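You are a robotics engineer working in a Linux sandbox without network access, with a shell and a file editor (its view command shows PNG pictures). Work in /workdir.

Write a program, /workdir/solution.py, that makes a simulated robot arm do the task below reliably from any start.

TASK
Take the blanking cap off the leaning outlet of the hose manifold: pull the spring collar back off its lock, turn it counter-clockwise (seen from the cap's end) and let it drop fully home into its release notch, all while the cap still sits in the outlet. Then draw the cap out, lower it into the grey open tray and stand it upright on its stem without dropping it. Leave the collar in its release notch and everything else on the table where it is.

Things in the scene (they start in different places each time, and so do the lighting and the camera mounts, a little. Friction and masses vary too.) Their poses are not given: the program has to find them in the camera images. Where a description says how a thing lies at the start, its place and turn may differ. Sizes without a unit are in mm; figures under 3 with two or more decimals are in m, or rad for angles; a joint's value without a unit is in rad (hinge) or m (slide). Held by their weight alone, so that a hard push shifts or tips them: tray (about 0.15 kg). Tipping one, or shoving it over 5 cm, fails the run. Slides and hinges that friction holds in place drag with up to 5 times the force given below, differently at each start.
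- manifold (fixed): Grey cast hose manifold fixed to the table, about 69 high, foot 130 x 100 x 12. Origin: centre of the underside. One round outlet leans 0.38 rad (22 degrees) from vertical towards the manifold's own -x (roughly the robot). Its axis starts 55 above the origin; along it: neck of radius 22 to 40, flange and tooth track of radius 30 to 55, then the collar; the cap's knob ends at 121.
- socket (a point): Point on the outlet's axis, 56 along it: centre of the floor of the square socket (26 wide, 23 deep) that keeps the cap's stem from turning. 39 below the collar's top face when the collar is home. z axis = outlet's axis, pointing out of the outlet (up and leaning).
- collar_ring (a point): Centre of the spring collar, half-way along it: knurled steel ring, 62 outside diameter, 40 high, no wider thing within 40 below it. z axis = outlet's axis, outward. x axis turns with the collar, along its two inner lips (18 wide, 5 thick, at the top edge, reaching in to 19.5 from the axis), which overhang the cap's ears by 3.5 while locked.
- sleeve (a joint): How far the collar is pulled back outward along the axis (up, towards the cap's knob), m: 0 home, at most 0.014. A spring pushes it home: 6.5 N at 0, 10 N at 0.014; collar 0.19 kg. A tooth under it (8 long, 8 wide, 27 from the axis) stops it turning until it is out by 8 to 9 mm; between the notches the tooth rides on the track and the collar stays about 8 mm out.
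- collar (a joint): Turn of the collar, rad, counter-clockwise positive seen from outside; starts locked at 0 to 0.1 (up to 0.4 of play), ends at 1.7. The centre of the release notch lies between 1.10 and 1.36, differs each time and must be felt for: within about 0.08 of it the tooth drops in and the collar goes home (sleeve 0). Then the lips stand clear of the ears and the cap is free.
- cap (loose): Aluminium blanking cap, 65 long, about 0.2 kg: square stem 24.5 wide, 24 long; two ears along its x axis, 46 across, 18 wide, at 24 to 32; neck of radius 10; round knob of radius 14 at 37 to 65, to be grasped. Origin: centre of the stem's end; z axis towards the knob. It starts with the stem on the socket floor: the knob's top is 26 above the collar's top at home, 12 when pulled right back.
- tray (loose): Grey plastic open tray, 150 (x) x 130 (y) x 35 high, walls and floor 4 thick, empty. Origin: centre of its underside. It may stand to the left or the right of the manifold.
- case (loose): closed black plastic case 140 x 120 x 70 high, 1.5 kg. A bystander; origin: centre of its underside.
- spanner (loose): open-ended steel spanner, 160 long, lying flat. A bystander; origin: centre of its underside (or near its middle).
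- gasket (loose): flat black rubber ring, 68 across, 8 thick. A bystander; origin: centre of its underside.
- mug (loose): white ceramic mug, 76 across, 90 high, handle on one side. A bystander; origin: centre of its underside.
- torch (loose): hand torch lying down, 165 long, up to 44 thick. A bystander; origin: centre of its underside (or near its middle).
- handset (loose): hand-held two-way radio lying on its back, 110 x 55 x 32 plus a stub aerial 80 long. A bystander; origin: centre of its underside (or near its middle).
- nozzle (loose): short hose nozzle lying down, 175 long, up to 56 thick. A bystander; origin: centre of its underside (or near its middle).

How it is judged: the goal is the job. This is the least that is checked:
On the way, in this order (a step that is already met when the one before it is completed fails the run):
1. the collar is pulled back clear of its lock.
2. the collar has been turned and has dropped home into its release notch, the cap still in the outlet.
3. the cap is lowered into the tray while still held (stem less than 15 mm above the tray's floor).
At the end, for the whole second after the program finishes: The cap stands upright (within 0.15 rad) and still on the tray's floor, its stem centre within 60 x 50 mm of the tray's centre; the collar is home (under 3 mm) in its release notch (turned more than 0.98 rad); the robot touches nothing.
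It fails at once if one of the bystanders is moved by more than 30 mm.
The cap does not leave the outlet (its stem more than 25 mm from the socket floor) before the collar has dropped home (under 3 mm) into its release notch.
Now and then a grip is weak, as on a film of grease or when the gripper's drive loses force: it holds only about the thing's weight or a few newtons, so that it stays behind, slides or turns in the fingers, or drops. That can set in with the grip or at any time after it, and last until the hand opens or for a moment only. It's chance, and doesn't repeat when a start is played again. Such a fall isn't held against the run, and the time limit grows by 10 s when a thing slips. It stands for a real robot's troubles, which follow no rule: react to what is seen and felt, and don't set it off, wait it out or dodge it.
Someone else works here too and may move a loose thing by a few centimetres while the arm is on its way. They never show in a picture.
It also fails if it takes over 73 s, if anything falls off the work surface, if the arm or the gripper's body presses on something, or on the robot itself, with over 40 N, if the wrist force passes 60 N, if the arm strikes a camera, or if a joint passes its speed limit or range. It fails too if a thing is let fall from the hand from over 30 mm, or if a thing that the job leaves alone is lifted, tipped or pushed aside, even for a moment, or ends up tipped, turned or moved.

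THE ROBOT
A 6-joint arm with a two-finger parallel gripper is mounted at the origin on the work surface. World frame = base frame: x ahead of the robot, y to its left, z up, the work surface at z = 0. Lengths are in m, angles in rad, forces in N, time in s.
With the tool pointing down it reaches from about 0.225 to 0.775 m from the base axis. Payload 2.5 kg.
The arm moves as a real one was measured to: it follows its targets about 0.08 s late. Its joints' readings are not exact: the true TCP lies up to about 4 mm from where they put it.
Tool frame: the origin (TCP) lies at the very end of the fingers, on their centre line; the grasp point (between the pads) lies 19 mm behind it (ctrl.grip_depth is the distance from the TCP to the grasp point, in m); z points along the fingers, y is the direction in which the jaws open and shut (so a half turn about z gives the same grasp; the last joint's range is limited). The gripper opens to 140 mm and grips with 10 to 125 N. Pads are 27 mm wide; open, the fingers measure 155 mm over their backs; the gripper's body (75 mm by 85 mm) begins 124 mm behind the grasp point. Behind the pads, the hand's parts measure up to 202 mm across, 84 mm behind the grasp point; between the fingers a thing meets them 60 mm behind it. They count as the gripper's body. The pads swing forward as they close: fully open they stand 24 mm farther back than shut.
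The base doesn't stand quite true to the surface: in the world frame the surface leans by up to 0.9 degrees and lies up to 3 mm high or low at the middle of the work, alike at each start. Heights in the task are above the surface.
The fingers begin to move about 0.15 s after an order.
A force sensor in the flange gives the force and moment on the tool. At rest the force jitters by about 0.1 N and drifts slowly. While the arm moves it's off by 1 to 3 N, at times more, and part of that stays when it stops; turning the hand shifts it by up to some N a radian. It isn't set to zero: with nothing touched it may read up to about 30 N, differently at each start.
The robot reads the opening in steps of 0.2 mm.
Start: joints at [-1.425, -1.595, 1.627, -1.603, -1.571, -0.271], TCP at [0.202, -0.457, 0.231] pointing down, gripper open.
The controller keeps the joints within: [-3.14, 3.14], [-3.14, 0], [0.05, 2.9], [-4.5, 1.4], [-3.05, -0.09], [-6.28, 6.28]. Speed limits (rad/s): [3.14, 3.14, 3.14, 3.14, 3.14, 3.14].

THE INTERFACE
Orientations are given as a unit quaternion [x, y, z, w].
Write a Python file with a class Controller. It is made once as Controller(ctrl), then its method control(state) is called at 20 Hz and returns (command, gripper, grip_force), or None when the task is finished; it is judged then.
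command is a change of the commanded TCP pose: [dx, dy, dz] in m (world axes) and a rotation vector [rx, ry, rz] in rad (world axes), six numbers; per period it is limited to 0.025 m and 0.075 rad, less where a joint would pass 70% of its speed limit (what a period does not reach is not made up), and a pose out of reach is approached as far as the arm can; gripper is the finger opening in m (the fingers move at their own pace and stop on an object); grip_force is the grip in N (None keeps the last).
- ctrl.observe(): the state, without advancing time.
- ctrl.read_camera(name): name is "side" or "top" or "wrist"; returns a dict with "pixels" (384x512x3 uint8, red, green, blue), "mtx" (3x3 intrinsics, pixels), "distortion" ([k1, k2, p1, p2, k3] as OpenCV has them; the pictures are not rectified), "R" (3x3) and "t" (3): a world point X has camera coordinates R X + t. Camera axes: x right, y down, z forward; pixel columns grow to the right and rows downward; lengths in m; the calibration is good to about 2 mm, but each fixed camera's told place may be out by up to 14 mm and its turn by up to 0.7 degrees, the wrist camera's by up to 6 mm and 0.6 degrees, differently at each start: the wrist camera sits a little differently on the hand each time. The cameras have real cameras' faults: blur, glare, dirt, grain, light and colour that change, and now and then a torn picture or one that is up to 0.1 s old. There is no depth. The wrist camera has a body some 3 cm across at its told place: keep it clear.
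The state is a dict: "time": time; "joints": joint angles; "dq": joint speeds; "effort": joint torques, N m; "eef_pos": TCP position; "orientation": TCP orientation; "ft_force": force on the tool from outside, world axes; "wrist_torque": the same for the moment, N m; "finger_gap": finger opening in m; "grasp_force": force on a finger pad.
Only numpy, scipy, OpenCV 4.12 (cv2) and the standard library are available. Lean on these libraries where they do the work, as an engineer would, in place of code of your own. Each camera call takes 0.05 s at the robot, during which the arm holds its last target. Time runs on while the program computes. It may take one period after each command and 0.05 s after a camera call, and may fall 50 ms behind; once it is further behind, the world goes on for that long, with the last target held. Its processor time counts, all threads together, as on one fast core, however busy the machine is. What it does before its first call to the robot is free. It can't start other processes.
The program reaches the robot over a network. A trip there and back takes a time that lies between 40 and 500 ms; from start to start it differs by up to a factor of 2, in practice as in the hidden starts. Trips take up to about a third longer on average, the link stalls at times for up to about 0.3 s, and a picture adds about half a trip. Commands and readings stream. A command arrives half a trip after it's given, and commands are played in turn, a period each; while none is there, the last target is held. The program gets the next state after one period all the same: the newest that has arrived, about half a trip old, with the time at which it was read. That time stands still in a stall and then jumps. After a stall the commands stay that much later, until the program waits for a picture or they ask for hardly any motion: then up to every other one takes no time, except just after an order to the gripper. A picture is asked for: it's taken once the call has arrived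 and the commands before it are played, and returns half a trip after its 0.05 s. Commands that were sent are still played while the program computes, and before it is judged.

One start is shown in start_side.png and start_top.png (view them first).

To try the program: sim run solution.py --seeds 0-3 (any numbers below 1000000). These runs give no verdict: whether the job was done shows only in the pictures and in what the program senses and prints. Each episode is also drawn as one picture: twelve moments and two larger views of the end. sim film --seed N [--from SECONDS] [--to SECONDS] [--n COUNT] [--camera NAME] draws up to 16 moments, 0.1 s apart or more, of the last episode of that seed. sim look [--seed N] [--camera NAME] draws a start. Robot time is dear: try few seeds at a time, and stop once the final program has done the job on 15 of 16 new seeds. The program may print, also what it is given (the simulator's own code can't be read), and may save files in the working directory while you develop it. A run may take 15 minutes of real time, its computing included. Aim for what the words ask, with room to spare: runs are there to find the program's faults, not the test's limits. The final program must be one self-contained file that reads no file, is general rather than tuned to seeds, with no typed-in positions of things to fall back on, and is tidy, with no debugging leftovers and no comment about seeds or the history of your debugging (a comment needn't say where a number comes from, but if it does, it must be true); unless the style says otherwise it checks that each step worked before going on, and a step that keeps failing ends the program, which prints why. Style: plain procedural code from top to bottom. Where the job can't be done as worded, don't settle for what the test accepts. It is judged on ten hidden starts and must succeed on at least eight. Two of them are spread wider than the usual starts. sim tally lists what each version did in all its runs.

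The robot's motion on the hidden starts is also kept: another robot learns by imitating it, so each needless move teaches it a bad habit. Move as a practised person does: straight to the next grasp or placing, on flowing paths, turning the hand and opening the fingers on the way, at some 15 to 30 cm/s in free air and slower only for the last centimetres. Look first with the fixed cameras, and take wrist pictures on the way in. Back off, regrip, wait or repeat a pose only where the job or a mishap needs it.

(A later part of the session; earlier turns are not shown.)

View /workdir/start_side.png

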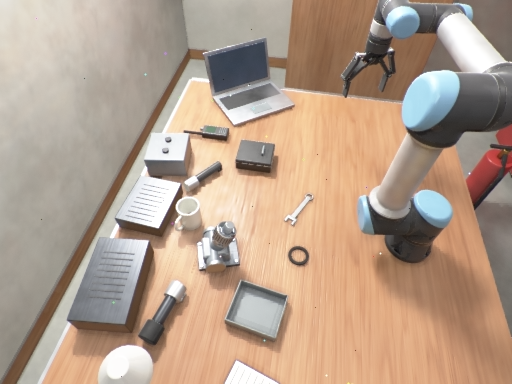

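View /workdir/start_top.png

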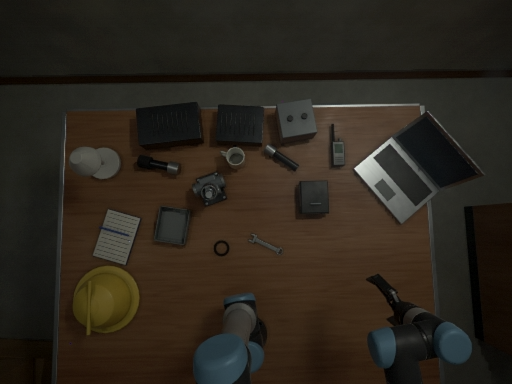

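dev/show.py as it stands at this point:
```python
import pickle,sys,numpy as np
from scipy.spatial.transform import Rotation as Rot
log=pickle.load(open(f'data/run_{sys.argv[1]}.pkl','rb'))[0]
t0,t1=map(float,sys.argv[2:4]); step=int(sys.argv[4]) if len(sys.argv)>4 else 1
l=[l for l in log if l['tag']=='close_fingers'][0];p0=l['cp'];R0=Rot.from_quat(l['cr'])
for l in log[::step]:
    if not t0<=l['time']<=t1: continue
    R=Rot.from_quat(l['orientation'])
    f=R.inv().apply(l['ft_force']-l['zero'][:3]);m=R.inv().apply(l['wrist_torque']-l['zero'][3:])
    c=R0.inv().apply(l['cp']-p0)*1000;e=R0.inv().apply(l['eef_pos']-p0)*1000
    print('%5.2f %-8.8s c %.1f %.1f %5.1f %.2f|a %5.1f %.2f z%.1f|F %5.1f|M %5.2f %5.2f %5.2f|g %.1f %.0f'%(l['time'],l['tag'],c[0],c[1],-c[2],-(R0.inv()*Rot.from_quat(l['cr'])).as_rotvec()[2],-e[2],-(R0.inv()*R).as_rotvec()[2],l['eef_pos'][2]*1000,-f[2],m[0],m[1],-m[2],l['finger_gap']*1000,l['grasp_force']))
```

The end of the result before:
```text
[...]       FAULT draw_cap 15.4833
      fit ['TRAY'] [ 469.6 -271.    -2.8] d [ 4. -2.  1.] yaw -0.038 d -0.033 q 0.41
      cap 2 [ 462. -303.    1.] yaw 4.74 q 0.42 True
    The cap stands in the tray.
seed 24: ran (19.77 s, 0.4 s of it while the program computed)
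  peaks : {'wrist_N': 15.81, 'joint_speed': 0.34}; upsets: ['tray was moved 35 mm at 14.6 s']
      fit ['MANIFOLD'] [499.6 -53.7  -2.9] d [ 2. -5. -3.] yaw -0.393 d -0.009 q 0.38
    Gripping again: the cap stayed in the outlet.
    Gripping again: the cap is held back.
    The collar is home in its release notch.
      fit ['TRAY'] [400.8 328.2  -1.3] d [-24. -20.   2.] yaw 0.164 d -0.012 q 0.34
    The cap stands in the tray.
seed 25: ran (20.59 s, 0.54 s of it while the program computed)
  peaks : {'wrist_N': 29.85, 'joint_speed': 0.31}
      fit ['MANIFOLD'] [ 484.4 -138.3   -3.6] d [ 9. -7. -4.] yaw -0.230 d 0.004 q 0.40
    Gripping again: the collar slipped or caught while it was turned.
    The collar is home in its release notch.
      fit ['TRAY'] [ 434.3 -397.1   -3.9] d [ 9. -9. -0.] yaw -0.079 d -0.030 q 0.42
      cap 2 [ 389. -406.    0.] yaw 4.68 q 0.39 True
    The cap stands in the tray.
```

```bash
cd /workdir; cp data/run_21.pkl data/rec_21.pkl 2>/dev/null; ls data | grep p0; python3 dev/show.py 24 4.2 8.5 2; echo;  python3 dev/show.py 22 7.2 19 2| cut -c1-120; python3 dev/show.py 25 6.5 8.2 1
```

```bash
cd /workdir; ls -t pics | head -5; cp pics/$(ls -t pics | grep '_21.png' | head -1) dev/m.png
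```

View /workdir/dev/m.png

```text
 4.28 close_fi c 0.0 0.0  -0.0 -0.00|a  -0.0 -0.00 z146.8|F   0.8|M -0.00 -0.01  0.01|g 64.0 0
 4.38 close_fi c 0.0 0.0  -0.0 -0.00|a  -0.0 0.00 z146.8|F   0.8|M -0.00 -0.01  0.02|g 39.0 0
 4.47 draw_cap c 0.0 -0.0   1.5 0.00|a   0.1 -0.00 z147.0|F   3.6|M -0.10 -0.03  0.01|g 26.4 23
 4.58 draw_cap c 0.0 -0.0   5.0 0.00|a   0.4 0.00 z147.3|F  -2.6|M -0.11  0.29  0.00|g 26.4 23
 4.67 draw_cap c 0.0 -0.0   9.0 0.00|a   2.4 0.00 z149.1|F  -2.1|M -0.14 -0.01 -0.01|g 26.4 22
 4.78 draw_cap c 0.0 0.0  13.0 0.00|a   6.1 -0.00 z152.5|F  -1.6|M -0.06  0.00 -0.02|g 26.7 16
 4.88 draw_cap c 0.1 0.0  17.0 0.00|a  10.2 -0.00 z156.3|F  -1.9|M -0.00  0.02 -0.02|g 26.7 14
 4.97 draw_cap c 0.1 0.0  21.5 0.00|a  14.2 -0.00 z160.0|F  -1.1|M  0.01  0.02 -0.01|g 26.7 12
 5.08 draw_cap c 0.1 0.0  28.0 0.00|a  18.3 -0.00 z163.8|F  -1.1|M -0.01  0.03 -0.03|g 26.7 8
 5.17 open_fin c 0.1 0.0  32.0 0.00|a  23.5 -0.00 z168.7|F  -1.5|M -0.04  0.08 -0.04|g 9.4 0
 5.28 open_fin c 0.1 0.0  32.0 0.00|a  30.1 -0.00 z174.9|F   1.0|M  0.02  0.04 -0.02|g 7.0 0
 5.38 open_fin c 0.1 0.0  32.0 0.00|a  32.0 0.00 z176.7|F  -0.6|M  0.00  0.03  0.00|g 7.8 0
 5.47 slide_to c 0.1 0.0  28.8 0.00|a  32.1 0.00 z176.7|F  -0.0|M -0.01 -0.01  0.00|g 31.4 0
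 5.58 slide_to c 0.1 0.0  19.4 0.00|a  31.2 -0.00 z175.9|F   0.4|M -0.00 -0.00  0.01|g 54.9 0
 5.67 slide_to c 0.1 0.0   7.1 0.00|a  26.0 0.00 z171.2|F   1.6|M -0.00 -0.01 -0.01|g 56.0 0
 5.78 slide_to c 0.1 0.0   0.8 0.00|a  15.3 -0.00 z161.2|F   1.1|M -0.00 -0.02 -0.01|g 56.0 0
 5.88 close_fi c 0.1 0.0   0.0 0.00|a   5.0 -0.00 z151.5|F   0.5|M  0.00 -0.05 -0.01|g 56.0 0
 5.97 close_fi c 0.1 0.0   0.0 0.00|a   0.5 -0.00 z147.2|F   0.3|M -0.01 -0.02  0.01|g 56.0 0
 6.08 close_fi c 0.1 0.0   0.0 0.00|a  -0.0 -0.00 z146.8|F   0.4|M -0.02 -0.00  0.02|g 55.0 0
 6.17 close_fi c 0.1 0.0   0.0 0.00|a  -0.0 0.00 z146.9|F   0.6|M -0.02 -0.01  0.02|g 31.5 0
 6.28 draw_cap c 0.0 0.0   1.5 0.00|a   0.1 -0.00 z147.0|F   4.1|M -0.11 -0.19 -0.00|g 26.4 23
 6.38 draw_cap c 0.1 0.0   5.0 0.00|a   0.4 -0.00 z147.2|F  -2.2|M -0.13  0.21  0.00|g 26.4 22
 6.47 ease_in  c 0.2 0.1   6.0 0.00|a   2.5 -0.00 z149.1|F -10.5|M -0.39  1.15 -0.02|g 26.4 22
 6.58 ease_in  c 0.3 0.1   4.0 0.00|a   5.6 -0.00 z152.0|F -10.2|M -0.23  0.96 -0.03|g 26.4 22
 6.67 ease_in  c 0.5 0.1   2.2 0.00|a   4.9 -0.00 z151.4|F  -9.9|M -0.22  0.92 -0.03|g 26.4 22
 6.78 ease_in  c 0.6 0.2   1.2 0.00|a   3.0 -0.00 z149.7|F  -9.8|M -0.19  0.79 -0.02|g 26.4 22
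 6.88 open_fin c 0.6 0.2   1.0 0.00|a   1.6 -0.00 z148.5|F  -1.7|M  0.10 -0.22 -0.01|g 26.4 23
 6.97 open_fin c 0.6 0.2   1.0 0.00|a   1.0 0.00 z147.9|F  -1.5|M  0.08 -0.23 -0.01|g 26.4 23
 7.08 open_fin c 0.6 0.2   1.0 0.00|a   0.8 -0.00 z147.8|F  -1.2|M  0.09 -0.23 -0.02|g 27.4 10
 7.17 slide_to c 0.6 0.2  -2.1 0.00|a   1.0 -0.00 z148.0|F  -0.4|M  0.00 -0.01  0.00|g 50.9 0
 7.28 slide_to c 0.6 0.2 -11.6 0.00|a   0.2 -0.00 z147.4|F   0.7|M  0.00 -0.01 -0.02|g 74.7 0
 7.38 slide_to c 0.6 0.2 -25.4 0.00|a  -4.9 -0.00 z142.6|F   0.9|M  0.00 -0.02 -0.02|g 76.0 0
 7.47 slide_to c 0.6 0.2 -34.8 0.00|a -16.0 0.00 z132.4|F  -0.2|M  0.02 -0.01 -0.01|g 76.0 0
 7.58 slide_to c 0.6 0.2 -38.0 0.00|a -28.5 -0.00 z120.6|F   0.5|M  0.02 -0.03  0.00|g 76.0 0
 7.67 close_fi c 0.6 0.2 -38.0 0.00|a -35.9 -0.00 z113.6|F  -1.1|M  0.00 -0.01 -0.01|g 76.0 0
 7.78 close_fi c 0.6 0.2 -38.0 0.00|a -37.9 -0.00 z111.8|F  -0.4|M  0.00 -0.01 -0.01|g 76.0 0
 7.88 close_fi c 0.6 0.2 -38.0 0.00|a -38.0 -0.00 z111.8|F  -0.3|M  0.00 -0.01 -0.01|g 64.0 0
 7.97 pull_col c 0.4 0.3 -36.4 0.00|a -37.8 -0.00 z112.1|F  20.3|M -1.16 -1.78  0.05|g 58.1 47
 8.07 pull_col c 0.4 0.6 -34.6 0.00|a -37.3 -0.00 z112.5|F  -8.5|M -1.65  0.95  0.04|g 58.1 45
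 8.18 pull_col c 0.6 0.8 -32.6 0.00|a -36.0 -0.00 z113.7|F  -9.0|M -1.26  1.39  0.04|g 58.1 44
 8.28 pull_col c 0.8 0.9 -30.6 0.00|a -34.1 -0.00 z115.5|F  -9.3|M -0.88  1.24  0.04|g 58.1 44
 8.38 pull_col c 0.9 1.0 -28.6 0.00|a -32.3 -0.00 z117.2|F -10.2|M -0.64  1.05  0.04|g 58.1 44
 8.47 pull_col c 1.1 1.1 -26.6 0.00|a -30.3 -0.00 z119.0|F -10.4|M -0.49  0.89  0.04|g 58.1 44

 7.23 feel_for c 0.8 0.5   8.2 0.68|a   8.8 0.64 z119.1|F  -1.3|M  1.29 -0.04 -0.00|g 58.4 45
 7.33 feel_for c 0.7 0.3   8.2 0.72|a   8.6 0.65 z118.9|F   5.6|M  2.13 -0.18  0.00|g 58.4 45
 7.43 feel_for c 0.4 0.0   8.3 0.76|a   8.4 0.66 z118.8|F  10.8|M  2.91 -0.33  0.00|g 58.4 46
 7.53 feel_for c 0.0 -0.3   8.5 0.80|a   8.3 0.67 z118.6|F  15.3|M  3.19 -0.29  0.00|g 58.4 46
 7.63 feel_for c -0.2 -0.6   8.7 0.84|a   8.3 0.71 z118.7|F  13.9|M  2.68 -0.13  0.00|g 58.4 46
 7.73 open_fin c -0.2 -0.6   8.7 0.84|a   8.3 0.75 z118.8|F  -0.2|M -0.68  0.37  0.22|g 63.0 0
 7.83 open_fin c -0.2 -0.6   8.7 0.84|a   8.5 0.79 z118.8|F   0.4|M -0.71  0.35  0.23|g 63.0 0
 7.93 open_fin c -0.2 -0.6   8.7 0.84|a   8.7 0.83 z118.8|F   0.3|M -0.73  0.37  0.24|g 63.0 0
 8.03 open_fin c -0.2 -0.6   8.7 0.84|a   8.7 0.84 z118.8|F   0.3|M -0.75  0.37  0.25|g 63.0 0
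 8.13 slide_to c -0.2 -0.6   5.9 0.84|a   8.7 0.84 z118.8|F  -0.0|M -0.00  0.00 -0.02|g 75.8 0
 8.23 slide_to c -0.2 -0.6   0.7 0.84|a   8.7 0.84 z118.8|F  -0.1|M -0.01  0.01 -0.01|g 76.0 0
 8.33 close_fi c -0.2 -0.6  -0.0 0.84|a   8.7 0.84 z118.8|F  -0.1|M -0.01  0.01 -0.03|g 76.0 0
 8.43 close_fi c -0.2 -0.6  -0.0 0.84|a   7.1 0.84 z117.3|F   0.4|M  0.02 -0.01 -0.01|g 76.0 0
 8.53 close_fi c -0.2 -0.6  -0.0 0.84|a   2.4 0.84 z113.0|F  -1.1|M -0.02 -0.02  0.00|g 76.0 0
 8.63 close_fi c -0.2 -0.6  -0.0 0.84|a   0.2 0.84 z110.9|F   0.1|M -0.01 -0.01 -0.01|g 76.0 0
 8.73 close_fi c -0.2 -0.6  -0.0 0.84|a  -0.0 0.84 z110.7|F  -0.0|M -0.00  0.00 -0.01|g 68.2 0
 8.83 pull_col c -0.3 -0.7   0.5 0.84|a   0.1 0.84 z110.8|F   2.8|M  0.26  0.10 -0.05|g 61.0 19
 8.93 pull_col c -0.3 -0.7   1.0 0.84|a   0.1 0.84 z110.9|F   2.5|M  0.24  0.10 -0.04|g 61.0 19
 9.03 pull_col c -0.3 -0.8   1.5 0.84|a   0.2 0.84 z110.9|F   6.2|M  0.76  0.22 -0.06|g 60.0 48
 9.13 pull_col c -0.3 -0.8   2.0 0.84|a   0.4 0.84 z111.1|F  -1.1|M -0.18 -0.03 -0.08|g 60.0 48
 9.23 pull_col c -0.2 -0.7   2.5 0.84|a   0.7 0.84 z111.4|F  -8.8|M -1.33 -0.23 -0.06|g 60.0 47
 9.33 pull_col c -0.1 -0.5   3.0 0.84|a   1.2 0.84 z111.8|F -10.7|M -1.76 -0.34 -0.08|g 60.0 47
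 9.43 pull_col c 0.1 -0.2   3.5 0.84|a   1.6 0.84 z112.2|F -10.7|M -1.81 -0.35 -0.09|g 60.0 47
 9.53 pull_col c 0.2 -0.0   4.0 0.84|a   2.1 0.84 z112.7|F -11.3|M -1.63 -0.33 -0.09|g 60.0 47
 9.63 pull_col c 0.4 0.1   4.5 0.84|a   2.5 0.84 z113.1|F -10.9|M -1.24 -0.26 -0.08|g 60.0 47
 9.73 pull_col c 0.4 0.2   5.0 0.84|a   2.9 0.84 z113.4|F -10.9|M -0.83 -0.19 -0.06|g 60.0 47
 9.83 pull_col c 0.5 0.3   5.5 0.84|a   3.3 0.84 z113.8|F -11.3|M -0.46 -0.11 -0.06|g 60.0 47
 9.93 pull_col c 0.5 0.3   6.0 0.84|a   3.7 0.84 z114.2|F -11.6|M -0.16 -0.07 -0.06|g 60.0 47
10.03 pull_col c 0.5 0.3   6.5 0.84|a   4.1 0.84 z114.6|F -11.4|M  0.05 -0.03 -0.06|g 60.0 47
10.13 pull_col c 0.5 0.3   7.0 0.84|a   4.6 0.84 z115.1|F -11.8|M  0.17 -0.03 -0.06|g 60.0 47
10.23 pull_col c 0.5 0.3   7.5 0.84|a   5.1 0.84 z115.5|F -12.1|M  0.20 -0.01 -0.06|g 60.0 47
10.33 pull_col c 0.4 0.3   8.0 0.84|a   5.6 0.84 z116.0|F -11.6|M  0.18 -0.00 -0.03|g 60.0 47
10.43 pull_col c 0.4 0.3   8.5 0.84|a   6.1 0.84 z116.4|F -12.6|M  0.11 -0.01 -0.05|g 60.0 47
10.53 pull_col c 0.4 0.3   9.0 0.84|a   6.6 0.84 z116.9|F -12.5|M  0.07 -0.02 -0.04|g 60.0 47
10.63 ease_in  c 0.5 0.4   7.0 0.84|a   6.9 0.84 z117.2|F -25.4|M -1.69 -0.37 -0.04|g 60.0 46
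10.73 ease_in  c 0.8 0.8   5.0 0.84|a   7.1 0.84 z117.3|F -36.3|M -3.36 -0.67 -0.04|g 60.0 45
10.83 ease_in  c 1.2 1.3   3.1 0.84|a   7.2 0.84 z117.4|F -45.1|M -4.68 -0.94 -0.05|g 60.0 46
10.93 ease_in  c 1.3 1.4   2.1 0.84|a   6.5 0.84 z116.9|F -11.8|M  0.18  0.20 -0.05|g 60.0 48
11.03 ease_in  c 1.3 1.3   1.7 0.84|a   4.8 0.84 z115.3|F -11.5|M  1.00  0.27 -0.04|g 60.0 48
11.13 feel_for c 1.1 1.1   1.3 0.86|a   2.7 0.84 z113.4|F -11.0|M  2.06  0.48 -0.00|g 60.0 48
11.23 feel_for c 0.9 0.8   0.9 0.87|a   1.2 0.84 z112.0|F -10.6|M  2.45  0.55 -0.00|g 60.0 48
11.33 feel_for c 0.6 0.5   0.7 0.90|a   0.7 0.84 z111.5|F  -2.2|M  3.14  0.60 -0.05|g 60.0 49
11.43 feel_for c 0.3 0.1   0.6 0.94|a   0.5 0.86 z111.3|F   1.5|M  3.27  0.68 -0.00|g 60.0 49
11.53 feel_for c 0.0 -0.3   0.6 0.98|a   0.4 0.87 z111.2|F   4.6|M  3.12  0.72 -0.00|g 60.0 50
11.63 feel_for c -0.2 -0.6   0.6 1.02|a   0.4 0.91 z111.2|F   5.0|M  2.38  0.64 -0.00|g 60.0 50
11.73 feel_for c -0.4 -0.8   0.6 1.06|a   0.4 0.95 z111.2|F   1.6|M  1.32  0.38  0.00|g 60.0 49
11.83 feel_for c -0.4 -0.9   0.5 1.10|a   0.5 0.99 z111.2|F  -0.8|M  0.22  0.11  0.00|g 60.0 49
11.93 feel_for c -0.4 -0.8   0.4 1.14|a   0.6 1.03 z111.2|F  -2.4|M -0.50 -0.14  0.00|g 60.0 49
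12.03 feel_for c -0.3 -0.7   0.3 1.18|a   0.6 1.07 z111.2|F  -2.3|M -0.79 -0.28 -0.00|g 60.0 49
12.13 feel_for c -0.2 -0.7   0.2 1.22|a   0.5 1.11 z111.1|F  -1.6|M -0.69 -0.22 -0.00|g 60.0 49
12.23 feel_for c -0.2 -0.6   0.1 1.26|a   0.5 1.15 z111.1|F   0.7|M -0.28  0.06 -0.00|g 60.0 49
12.33 feel_for c -0.1 -0.7   0.1 1.30|a   0.4 1.19 z111.0|F   3.0|M  0.21  0.36  0.00|g 60.0 49
12.43 feel_for c -0.2 -0.8   0.0 1.34|a   0.2 1.23 z110.9|F   1.8|M  0.26  0.41  0.00|g 60.0 49
12.53 feel_for c -0.1 -0.8  -0.1 1.38|a  -0.0 1.27 z110.6|F  -4.9|M -0.39 -0.05  0.00|g 60.0 49
12.63 lower_in c -0.0 -0.6  -0.5 1.42|a  -0.2 1.31 z110.4|F -10.0|M -1.04 -0.57 -0.02|g 60.0 48
12.73 lower_in c 0.1 -0.5  -1.9 1.45|a  -0.3 1.35 z110.3|F -10.0|M -1.03 -0.69  0.00|g 60.0 48
12.83 lower_in c 0.2 -0.4  -3.3 1.45|a  -0.5 1.39 z110.1|F  -9.9|M -0.82 -0.62 -0.00|g 60.0 48
12.93 lower_in c 0.3 -0.3  -4.7 1.45|a  -1.2 1.43 z109.5|F  -9.7|M -0.46 -0.39 -0.02|g 60.0 48
13.03 lower_in c 0.3 -0.3  -6.1 1.45|a  -2.6 1.44 z108.2|F  -9.3|M -0.19 -0.27 -0.01|g 60.0 48
13.13 lower_in c 0.3 -0.3  -7.0 1.45|a  -4.0 1.44 z106.9|F  -9.0|M  0.01 -0.08 -0.02|g 60.0 48
13.23 lower_in c 0.3 -0.3  -7.4 1.45|a  -5.5 1.45 z105.6|F  -8.2|M  0.16  0.07 -0.01|g 60.0 48
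13.33 lower_in c 0.3 -0.3  -7.8 1.45|a  -6.9 1.45 z104.3|F  -8.0|M  0.17  0.12 -0.04|g 60.0 48
13.43 lower_in c 0.2 -0.4  -8.2 1.45|a  -7.5 1.45 z103.7|F   0.8|M  0.97  1.01 -0.03|g 60.0 49
13.53 open_fin c 0.2 -0.4  -8.2 1.45|a  -7.7 1.45 z103.6|F   9.5|M  1.83  1.95 -0.04|g 60.0 50
13.63 open_fin c 0.2 -0.4  -8.2 1.45|a  -7.8 1.45 z103.5|F  18.4|M  2.62  2.83 -0.03|g 60.0 50
13.73 open_fin c 0.2 -0.4  -8.2 1.45|a  -7.9 1.45 z103.4|F  21.5|M  2.93  3.11 -0.03|g 60.0 51
13.83 slide_to c 0.2 -0.4  -7.4 1.45|a  -8.0 1.45 z103.4|F  -0.0|M  0.00  0.00 -0.00|g 67.8 0
13.93 slide_to c 0.2 -0.4  -1.1 1.45|a  -8.1 1.45 z103.4|F  -0.1|M -0.02 -0.05  0.01|g 76.0 0
14.03 slide_to c 0.2 -0.4  11.4 1.45|a  -8.1 1.45 z103.4|F  -0.6|M -0.02 -0.05 -0.01|g 76.0 0
14.13 slide_to c 0.2 -0.4  25.4 1.45|a  -6.3 1.45 z105.0|F  -0.8|M -0.03 -0.07  0.02|g 76.0 0
14.23 slide_to c 0.2 -0.4  34.8 1.45|a   0.8 1.45 z111.6|F  -1.1|M -0.07 -0.09  0.02|g 76.0 0
14.33 slide_to c 0.2 -0.4  38.0 1.45|a  13.4 1.45 z123.3|F  -1.5|M -0.03 -0.09  0.03|g 76.0 0
14.43 close_fi c 0.2 -0.4  38.0 1.45|a  26.7 1.45 z135.7|F  -0.8|M -0.06 -0.10  0.02|g 76.0 0
14.53 close_fi c 0.2 -0.4  38.0 1.45|a  35.2 1.45 z143.7|F  -0.1|M -0.05 -0.09  0.00|g 76.0 0
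14.63 close_fi c 0.2 -0.4  38.0 1.45|a  37.9 1.45 z146.2|F  -1.1|M -0.05 -0.08  0.03|g 76.0 0
14.73 close_fi c 0.2 -0.4  38.0 1.45|a  38.1 1.45 z146.3|F  -0.9|M -0.03 -0.10  0.02|g 68.2 0
14.83 close_fi c 0.2 -0.4  38.0 1.45|a  38.0 1.45 z146.2|F  -1.0|M -0.04 -0.09  0.04|g 43.2 0
14.93 draw_cap c 0.2 -0.4  38.5 1.45|a  38.1 1.45 z146.3|F   1.6|M  0.05  0.07  0.00|g 26.9 16
15.03 draw_cap c 0.2 -0.4  41.0 1.45|a  38.1 1.45 z146.3|F   1.7|M  0.01  0.07  0.02|g 26.9 16
15.13 draw_cap c 0.2 -0.4  45.0 1.45|a  38.2 1.45 z146.4|F   1.7|M  0.03  0.10 -0.00|g 26.4 23
15.23 draw_cap c 0.2 -0.4  49.0 1.45|a  38.8 1.45 z146.9|F  -1.8|M  0.19  0.05  0.00|g 26.4 23
15.33 draw_cap c 0.2 -0.4  53.0 1.45|a  41.6 1.45 z149.4|F  -1.3|M  0.18  0.06 -0.01|g 26.4 23
15.43 draw_cap c 0.1 -0.4  57.0 1.45|a  45.5 1.45 z153.1|F  -0.3|M  0.19  0.05  0.00|g 26.4 23
15.53 draw_cap c 0.1 -0.4  62.5 1.45|a  49.5 1.45 z156.8|F  -1.1|M  0.18  0.06  0.01|g 26.4 23
15.63 draw_cap c 0.1 -0.5  70.0 1.45|a  53.5 1.45 z160.5|F  -0.9|M  0.18  0.06  0.00|g 26.4 23
15.73 draw_cap c 0.0 -0.5  79.5 1.45|a  57.7 1.45 z164.4|F  -1.8|M  0.16  0.04 -0.01|g 26.4 23
15.83 draw_cap c 0.0 -0.5  89.5 1.45|a  63.6 1.45 z169.8|F  -0.6|M  0.10  0.02 -0.02|g 29.8 0
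15.93 carry_to c -1.1 1.2 102.3 1.45|a  71.3 1.45 z177.0|F  -1.5|M  0.19  0.02 -0.01|g 30.1 1
16.03 carry_to c -7.8 10.8 117.6 1.45|a  80.8 1.45 z185.9|F  -1.8|M  0.14  0.06 -0.02|g 30.1 1
16.13 carry_to c -21.1 29.4 126.1 1.45|a  91.2 1.45 z195.4|F  -1.3|M  0.12  0.14  0.01|g 27.4 23
16.23 carry_to c -35.4 48.5 126.6 1.44|a 104.6 1.45 z207.5|F  -2.3|M  0.06  0.33 -0.02|g 27.4 23
16.33 carry_to c -49.4 66.3 122.6 1.44|a 118.6 1.45 z219.3|F   0.5|M  0.11  0.32 -0.02|g 27.4 23
16.43 carry_to c -63.2 82.8 115.4 1.44|a 126.0 1.45 z223.9|F   0.1|M  0.06  0.07  0.01|g 27.4 23
16.53 carry_to c -77.5 98.2 104.8 1.43|a 126.0 1.44 z221.4|F   0.7|M -0.19  0.02  0.03|g 27.4 23
16.63 carry_to c -91.7 111.1  90.1 1.43|a 121.6 1.44 z214.7|F  -1.4|M -0.47 -0.03  0.06|g 27.4 23
16.73 carry_to c -102.2 117.8  75.2 1.43|a 113.9 1.44 z204.7|F   1.3|M -0.76 -0.04  0.10|g 27.4 23
16.83 carry_to c -108.3 119.4  63.6 1.43|a 102.5 1.43 z191.1|F  -0.8|M -1.00 -0.15  0.13|g 27.4 23
16.93 carry_to c -110.8 119.1  57.6 1.43|a  87.7 1.43 z174.2|F  -3.1|M -1.15 -0.28  0.17|g 27.4 23
17.03 settle   c -111.2 119.0  56.8 1.43|a  73.2 1.43 z157.9|F  -1.1|M -1.10 -0.24  0.17|g 27.4 23
17.13 settle   c -111.2 119.0  56.8 1.43|a  62.6 1.43 z146.3|F  -3.0|M -1.10 -0.13  0.16|g 27.4 23
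17.23 descend  c -111.3 119.0  56.0 1.43|a  57.5 1.43 z140.8|F  -1.9|M -1.13 -0.09  0.18|g 27.4 23
17.52 descend  c -113.0 119.2  49.6 1.43|a  56.6 1.43 z139.8|F  -1.2|M -1.12 -0.05  0.18|g 27.4 23
17.62 descend  c -116.7 118.8  37.1 1.43|a  54.5 1.43 z137.8|F  -0.3|M -1.13 -0.05  0.17|g 27.4 23
17.73 descend  c -122.5 117.5  19.4 1.43|a  46.7 1.43 z129.8|F  -1.0|M -1.13 -0.06  0.16|g 27.4 23
17.82 descend  c -128.6 115.6   2.3 1.43|a  32.9 1.43 z115.4|F  -0.2|M -1.13 -0.08  0.17|g 27.4 23
17.93 descend  c -132.8 114.2  -9.2 1.43|a  15.3 1.43 z96.8|F  -0.9|M -1.15 -0.08  0.16|g 27.4 23
18.02 descend  c -135.2 113.3 -15.5 1.43|a  -0.5 1.43 z79.9|F  -3.0|M -1.14 -0.06  0.18|g 27.4 23
18.12 descend  c -137.2 112.6 -20.8 1.43|a -10.7 1.43 z68.9|F  -3.4|M -1.15 -0.07  0.15|g 27.4 23
18.23 descend  c -138.4 112.1 -24.2 1.43|a -16.8 1.43 z62.3|F  -1.8|M -1.15 -0.08  0.16|g 27.4 23
18.32 descend  c -139.1 111.9 -26.0 1.43|a -21.4 1.43 z57.4|F  -2.1|M -1.14 -0.07  0.16|g 27.4 23
18.43 descend  c -139.5 111.7 -27.1 1.43|a -24.5 1.43 z54.1|F  -2.0|M -1.14 -0.06  0.17|g 27.4 23
18.52 descend  c -139.2 111.9 -26.2 1.43|a -26.2 1.43 z52.3|F   6.7|M -0.87  0.14  0.16|g 27.4 24
18.62 open_fin c -139.2 111.9 -26.2 1.43|a -26.5 1.43 z52.1|F  13.0|M -0.42  0.37  0.16|g 27.4 25
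18.73 open_fin c -139.2 111.9 -26.2 1.43|a -26.0 1.43 z52.5|F   1.9|M -0.89  0.09  0.15|g 27.4 23
18.82 stand_ca c -138.9 112.0 -25.4 1.43|a -26.1 1.43 z52.4|F  -0.5|M -1.15 -0.07  0.15|g 35.2 0
18.93 stand_ca c -136.6 112.8 -19.3 1.43|a -26.1 1.43 z52.4|F  -1.1|M -1.04 -0.11  0.15|g 58.7 0
 6.54 slide_to c 0.8 1.0   8.3 0.87|a   8.9 0.88 z119.5|F  -0.5|M  0.02 -0.01 -0.01|g 75.7 0
 6.59 slide_to c 0.8 1.0   8.0 0.85|a   8.9 0.88 z119.6|F  -0.6|M  0.03 -0.02 -0.01|g 76.0 0
 6.64 slide_to c 0.8 1.0   7.7 0.82|a   8.8 0.88 z119.4|F  -0.6|M  0.02 -0.02  0.00|g 76.0 0
 6.69 slide_to c 0.8 1.0   7.3 0.78|a   8.5 0.87 z119.2|F  -0.2|M  0.01 -0.02 -0.02|g 76.0 0
 6.74 slide_to c 0.8 1.0   7.0 0.75|a   8.2 0.85 z118.8|F  -0.2|M  0.02 -0.03  0.01|g 76.0 0
 6.79 slide_to c 0.8 1.0   6.8 0.71|a   7.9 0.83 z118.6|F   0.2|M  0.02 -0.03  0.02|g 76.0 0
 6.84 slide_to c 0.8 1.0   6.5 0.67|a   7.5 0.80 z118.3|F   1.0|M  0.01 -0.02 -0.00|g 76.0 0
 6.89 slide_to c 0.8 1.0   6.3 0.64|a   7.2 0.76 z118.0|F   0.3|M  0.02 -0.03  0.02|g 76.0 0
 6.94 slide_to c 0.8 1.0   6.1 0.60|a   6.9 0.73 z117.7|F  -0.0|M  0.01 -0.04  0.02|g 76.0 0
 6.99 slide_to c 0.8 1.0   5.8 0.56|a   6.7 0.69 z117.5|F   0.9|M  0.03 -0.04  0.02|g 76.0 0
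 7.04 slide_to c 0.8 1.0   5.6 0.53|a   6.4 0.66 z117.2|F  -0.2|M  0.03 -0.04  0.03|g 76.0 0
 7.09 slide_to c 0.8 1.0   5.4 0.49|a   6.2 0.62 z117.0|F  -0.4|M -0.02 -0.05  0.03|g 76.0 0
 7.14 slide_to c 0.8 1.0   5.2 0.46|a   6.0 0.58 z116.8|F  -0.5|M  0.02 -0.03  0.04|g 76.0 0
 7.19 slide_to c 0.8 1.0   5.0 0.42|a   5.7 0.55 z116.6|F  -0.8|M  0.01 -0.04  0.05|g 76.0 0
 7.24 slide_to c 0.8 1.0   4.8 0.38|a   5.5 0.51 z116.4|F   0.5|M  0.02 -0.04  0.06|g 76.0 0
 7.29 slide_to c 0.8 1.0   4.6 0.35|a   5.3 0.48 z116.2|F   0.9|M  0.00 -0.05  0.07|g 76.0 0
 7.34 slide_to c 0.8 1.0   4.4 0.31|a   5.1 0.44 z116.0|F  -0.1|M -0.01 -0.05  0.07|g 76.0 0
 7.39 slide_to c 0.8 1.0   4.1 0.27|a   4.9 0.40 z115.8|F  -0.9|M  0.02 -0.03  0.07|g 76.0 0
 7.44 slide_to c 0.8 1.0   3.9 0.24|a   4.7 0.37 z115.6|F  -0.2|M -0.01 -0.03  0.07|g 76.0 0
 7.49 slide_to c 0.8 1.0   3.7 0.20|a   4.5 0.33 z115.4|F   0.6|M -0.00 -0.01  0.08|g 76.0 0
 7.54 slide_to c 0.8 1.0   3.4 0.17|a   4.3 0.29 z115.2|F   0.2|M  0.01 -0.02  0.10|g 76.0 0
 7.59 slide_to c 0.8 1.0   3.2 0.13|a   4.1 0.26 z115.0|F  -0.2|M  0.01 -0.02  0.11|g 76.0 0
 7.64 slide_to c 0.8 1.0   2.9 0.09|a   3.9 0.22 z114.9|F  -0.5|M -0.01 -0.03  0.11|g 76.0 0
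 7.69 slide_to c 0.8 1.0   2.5 0.06|a   3.6 0.19 z114.6|F  -0.9|M  0.01 -0.03  0.11|g 76.0 0
 7.74 slide_to c 0.8 1.0   2.2 0.03|a   3.3 0.15 z114.3|F  -0.2|M -0.02 -0.02  0.12|g 76.0 0
 7.79 slide_to c 0.8 1.0   1.8 0.01|a   3.0 0.11 z114.1|F  -0.0|M  0.00 -0.04  0.13|g 76.0 0
 7.84 slide_to c 0.8 1.0   0.8 0.00|a   2.7 0.08 z113.8|F  -0.2|M -0.01 -0.03  0.14|g 76.0 0
 7.89 slide_to c 0.8 1.0   0.0 0.00|a   2.4 0.05 z113.5|F   0.3|M  0.02 -0.04  0.15|g 76.0 0
 7.94 close_fi c 0.8 1.0   0.0 0.00|a   2.0 0.02 z113.1|F   0.9|M  0.00 -0.01  0.14|g 76.0 0
 7.99 close_fi c 0.8 1.0   0.0 0.00|a   1.3 0.01 z112.4|F   0.1|M -0.00 -0.02  0.15|g 76.0 0
 8.04 close_fi c 0.8 1.0   0.0 0.00|a   0.5 0.00 z111.8|F  -0.1|M -0.01 -0.04  0.15|g 76.0 0
 8.09 close_fi c 0.8 1.0   0.0 0.00|a   0.2 0.00 z111.4|F  -0.1|M -0.02 -0.04  0.16|g 76.0 0
 8.14 close_fi c 0.8 1.0   0.0 0.00|a   0.0 0.00 z111.3|F  -0.0|M -0.01 -0.03  0.16|g 76.0 0
 8.19 close_fi c 0.8 1.0   0.0 0.00|a   0.0 0.00 z111.3|F   0.2|M -0.01 -0.04  0.15|g 66.1 0
```

```text
film_46_25.png
film_45_24.png
film_44_22.png
film_43_21.png
film_42_23.png
```

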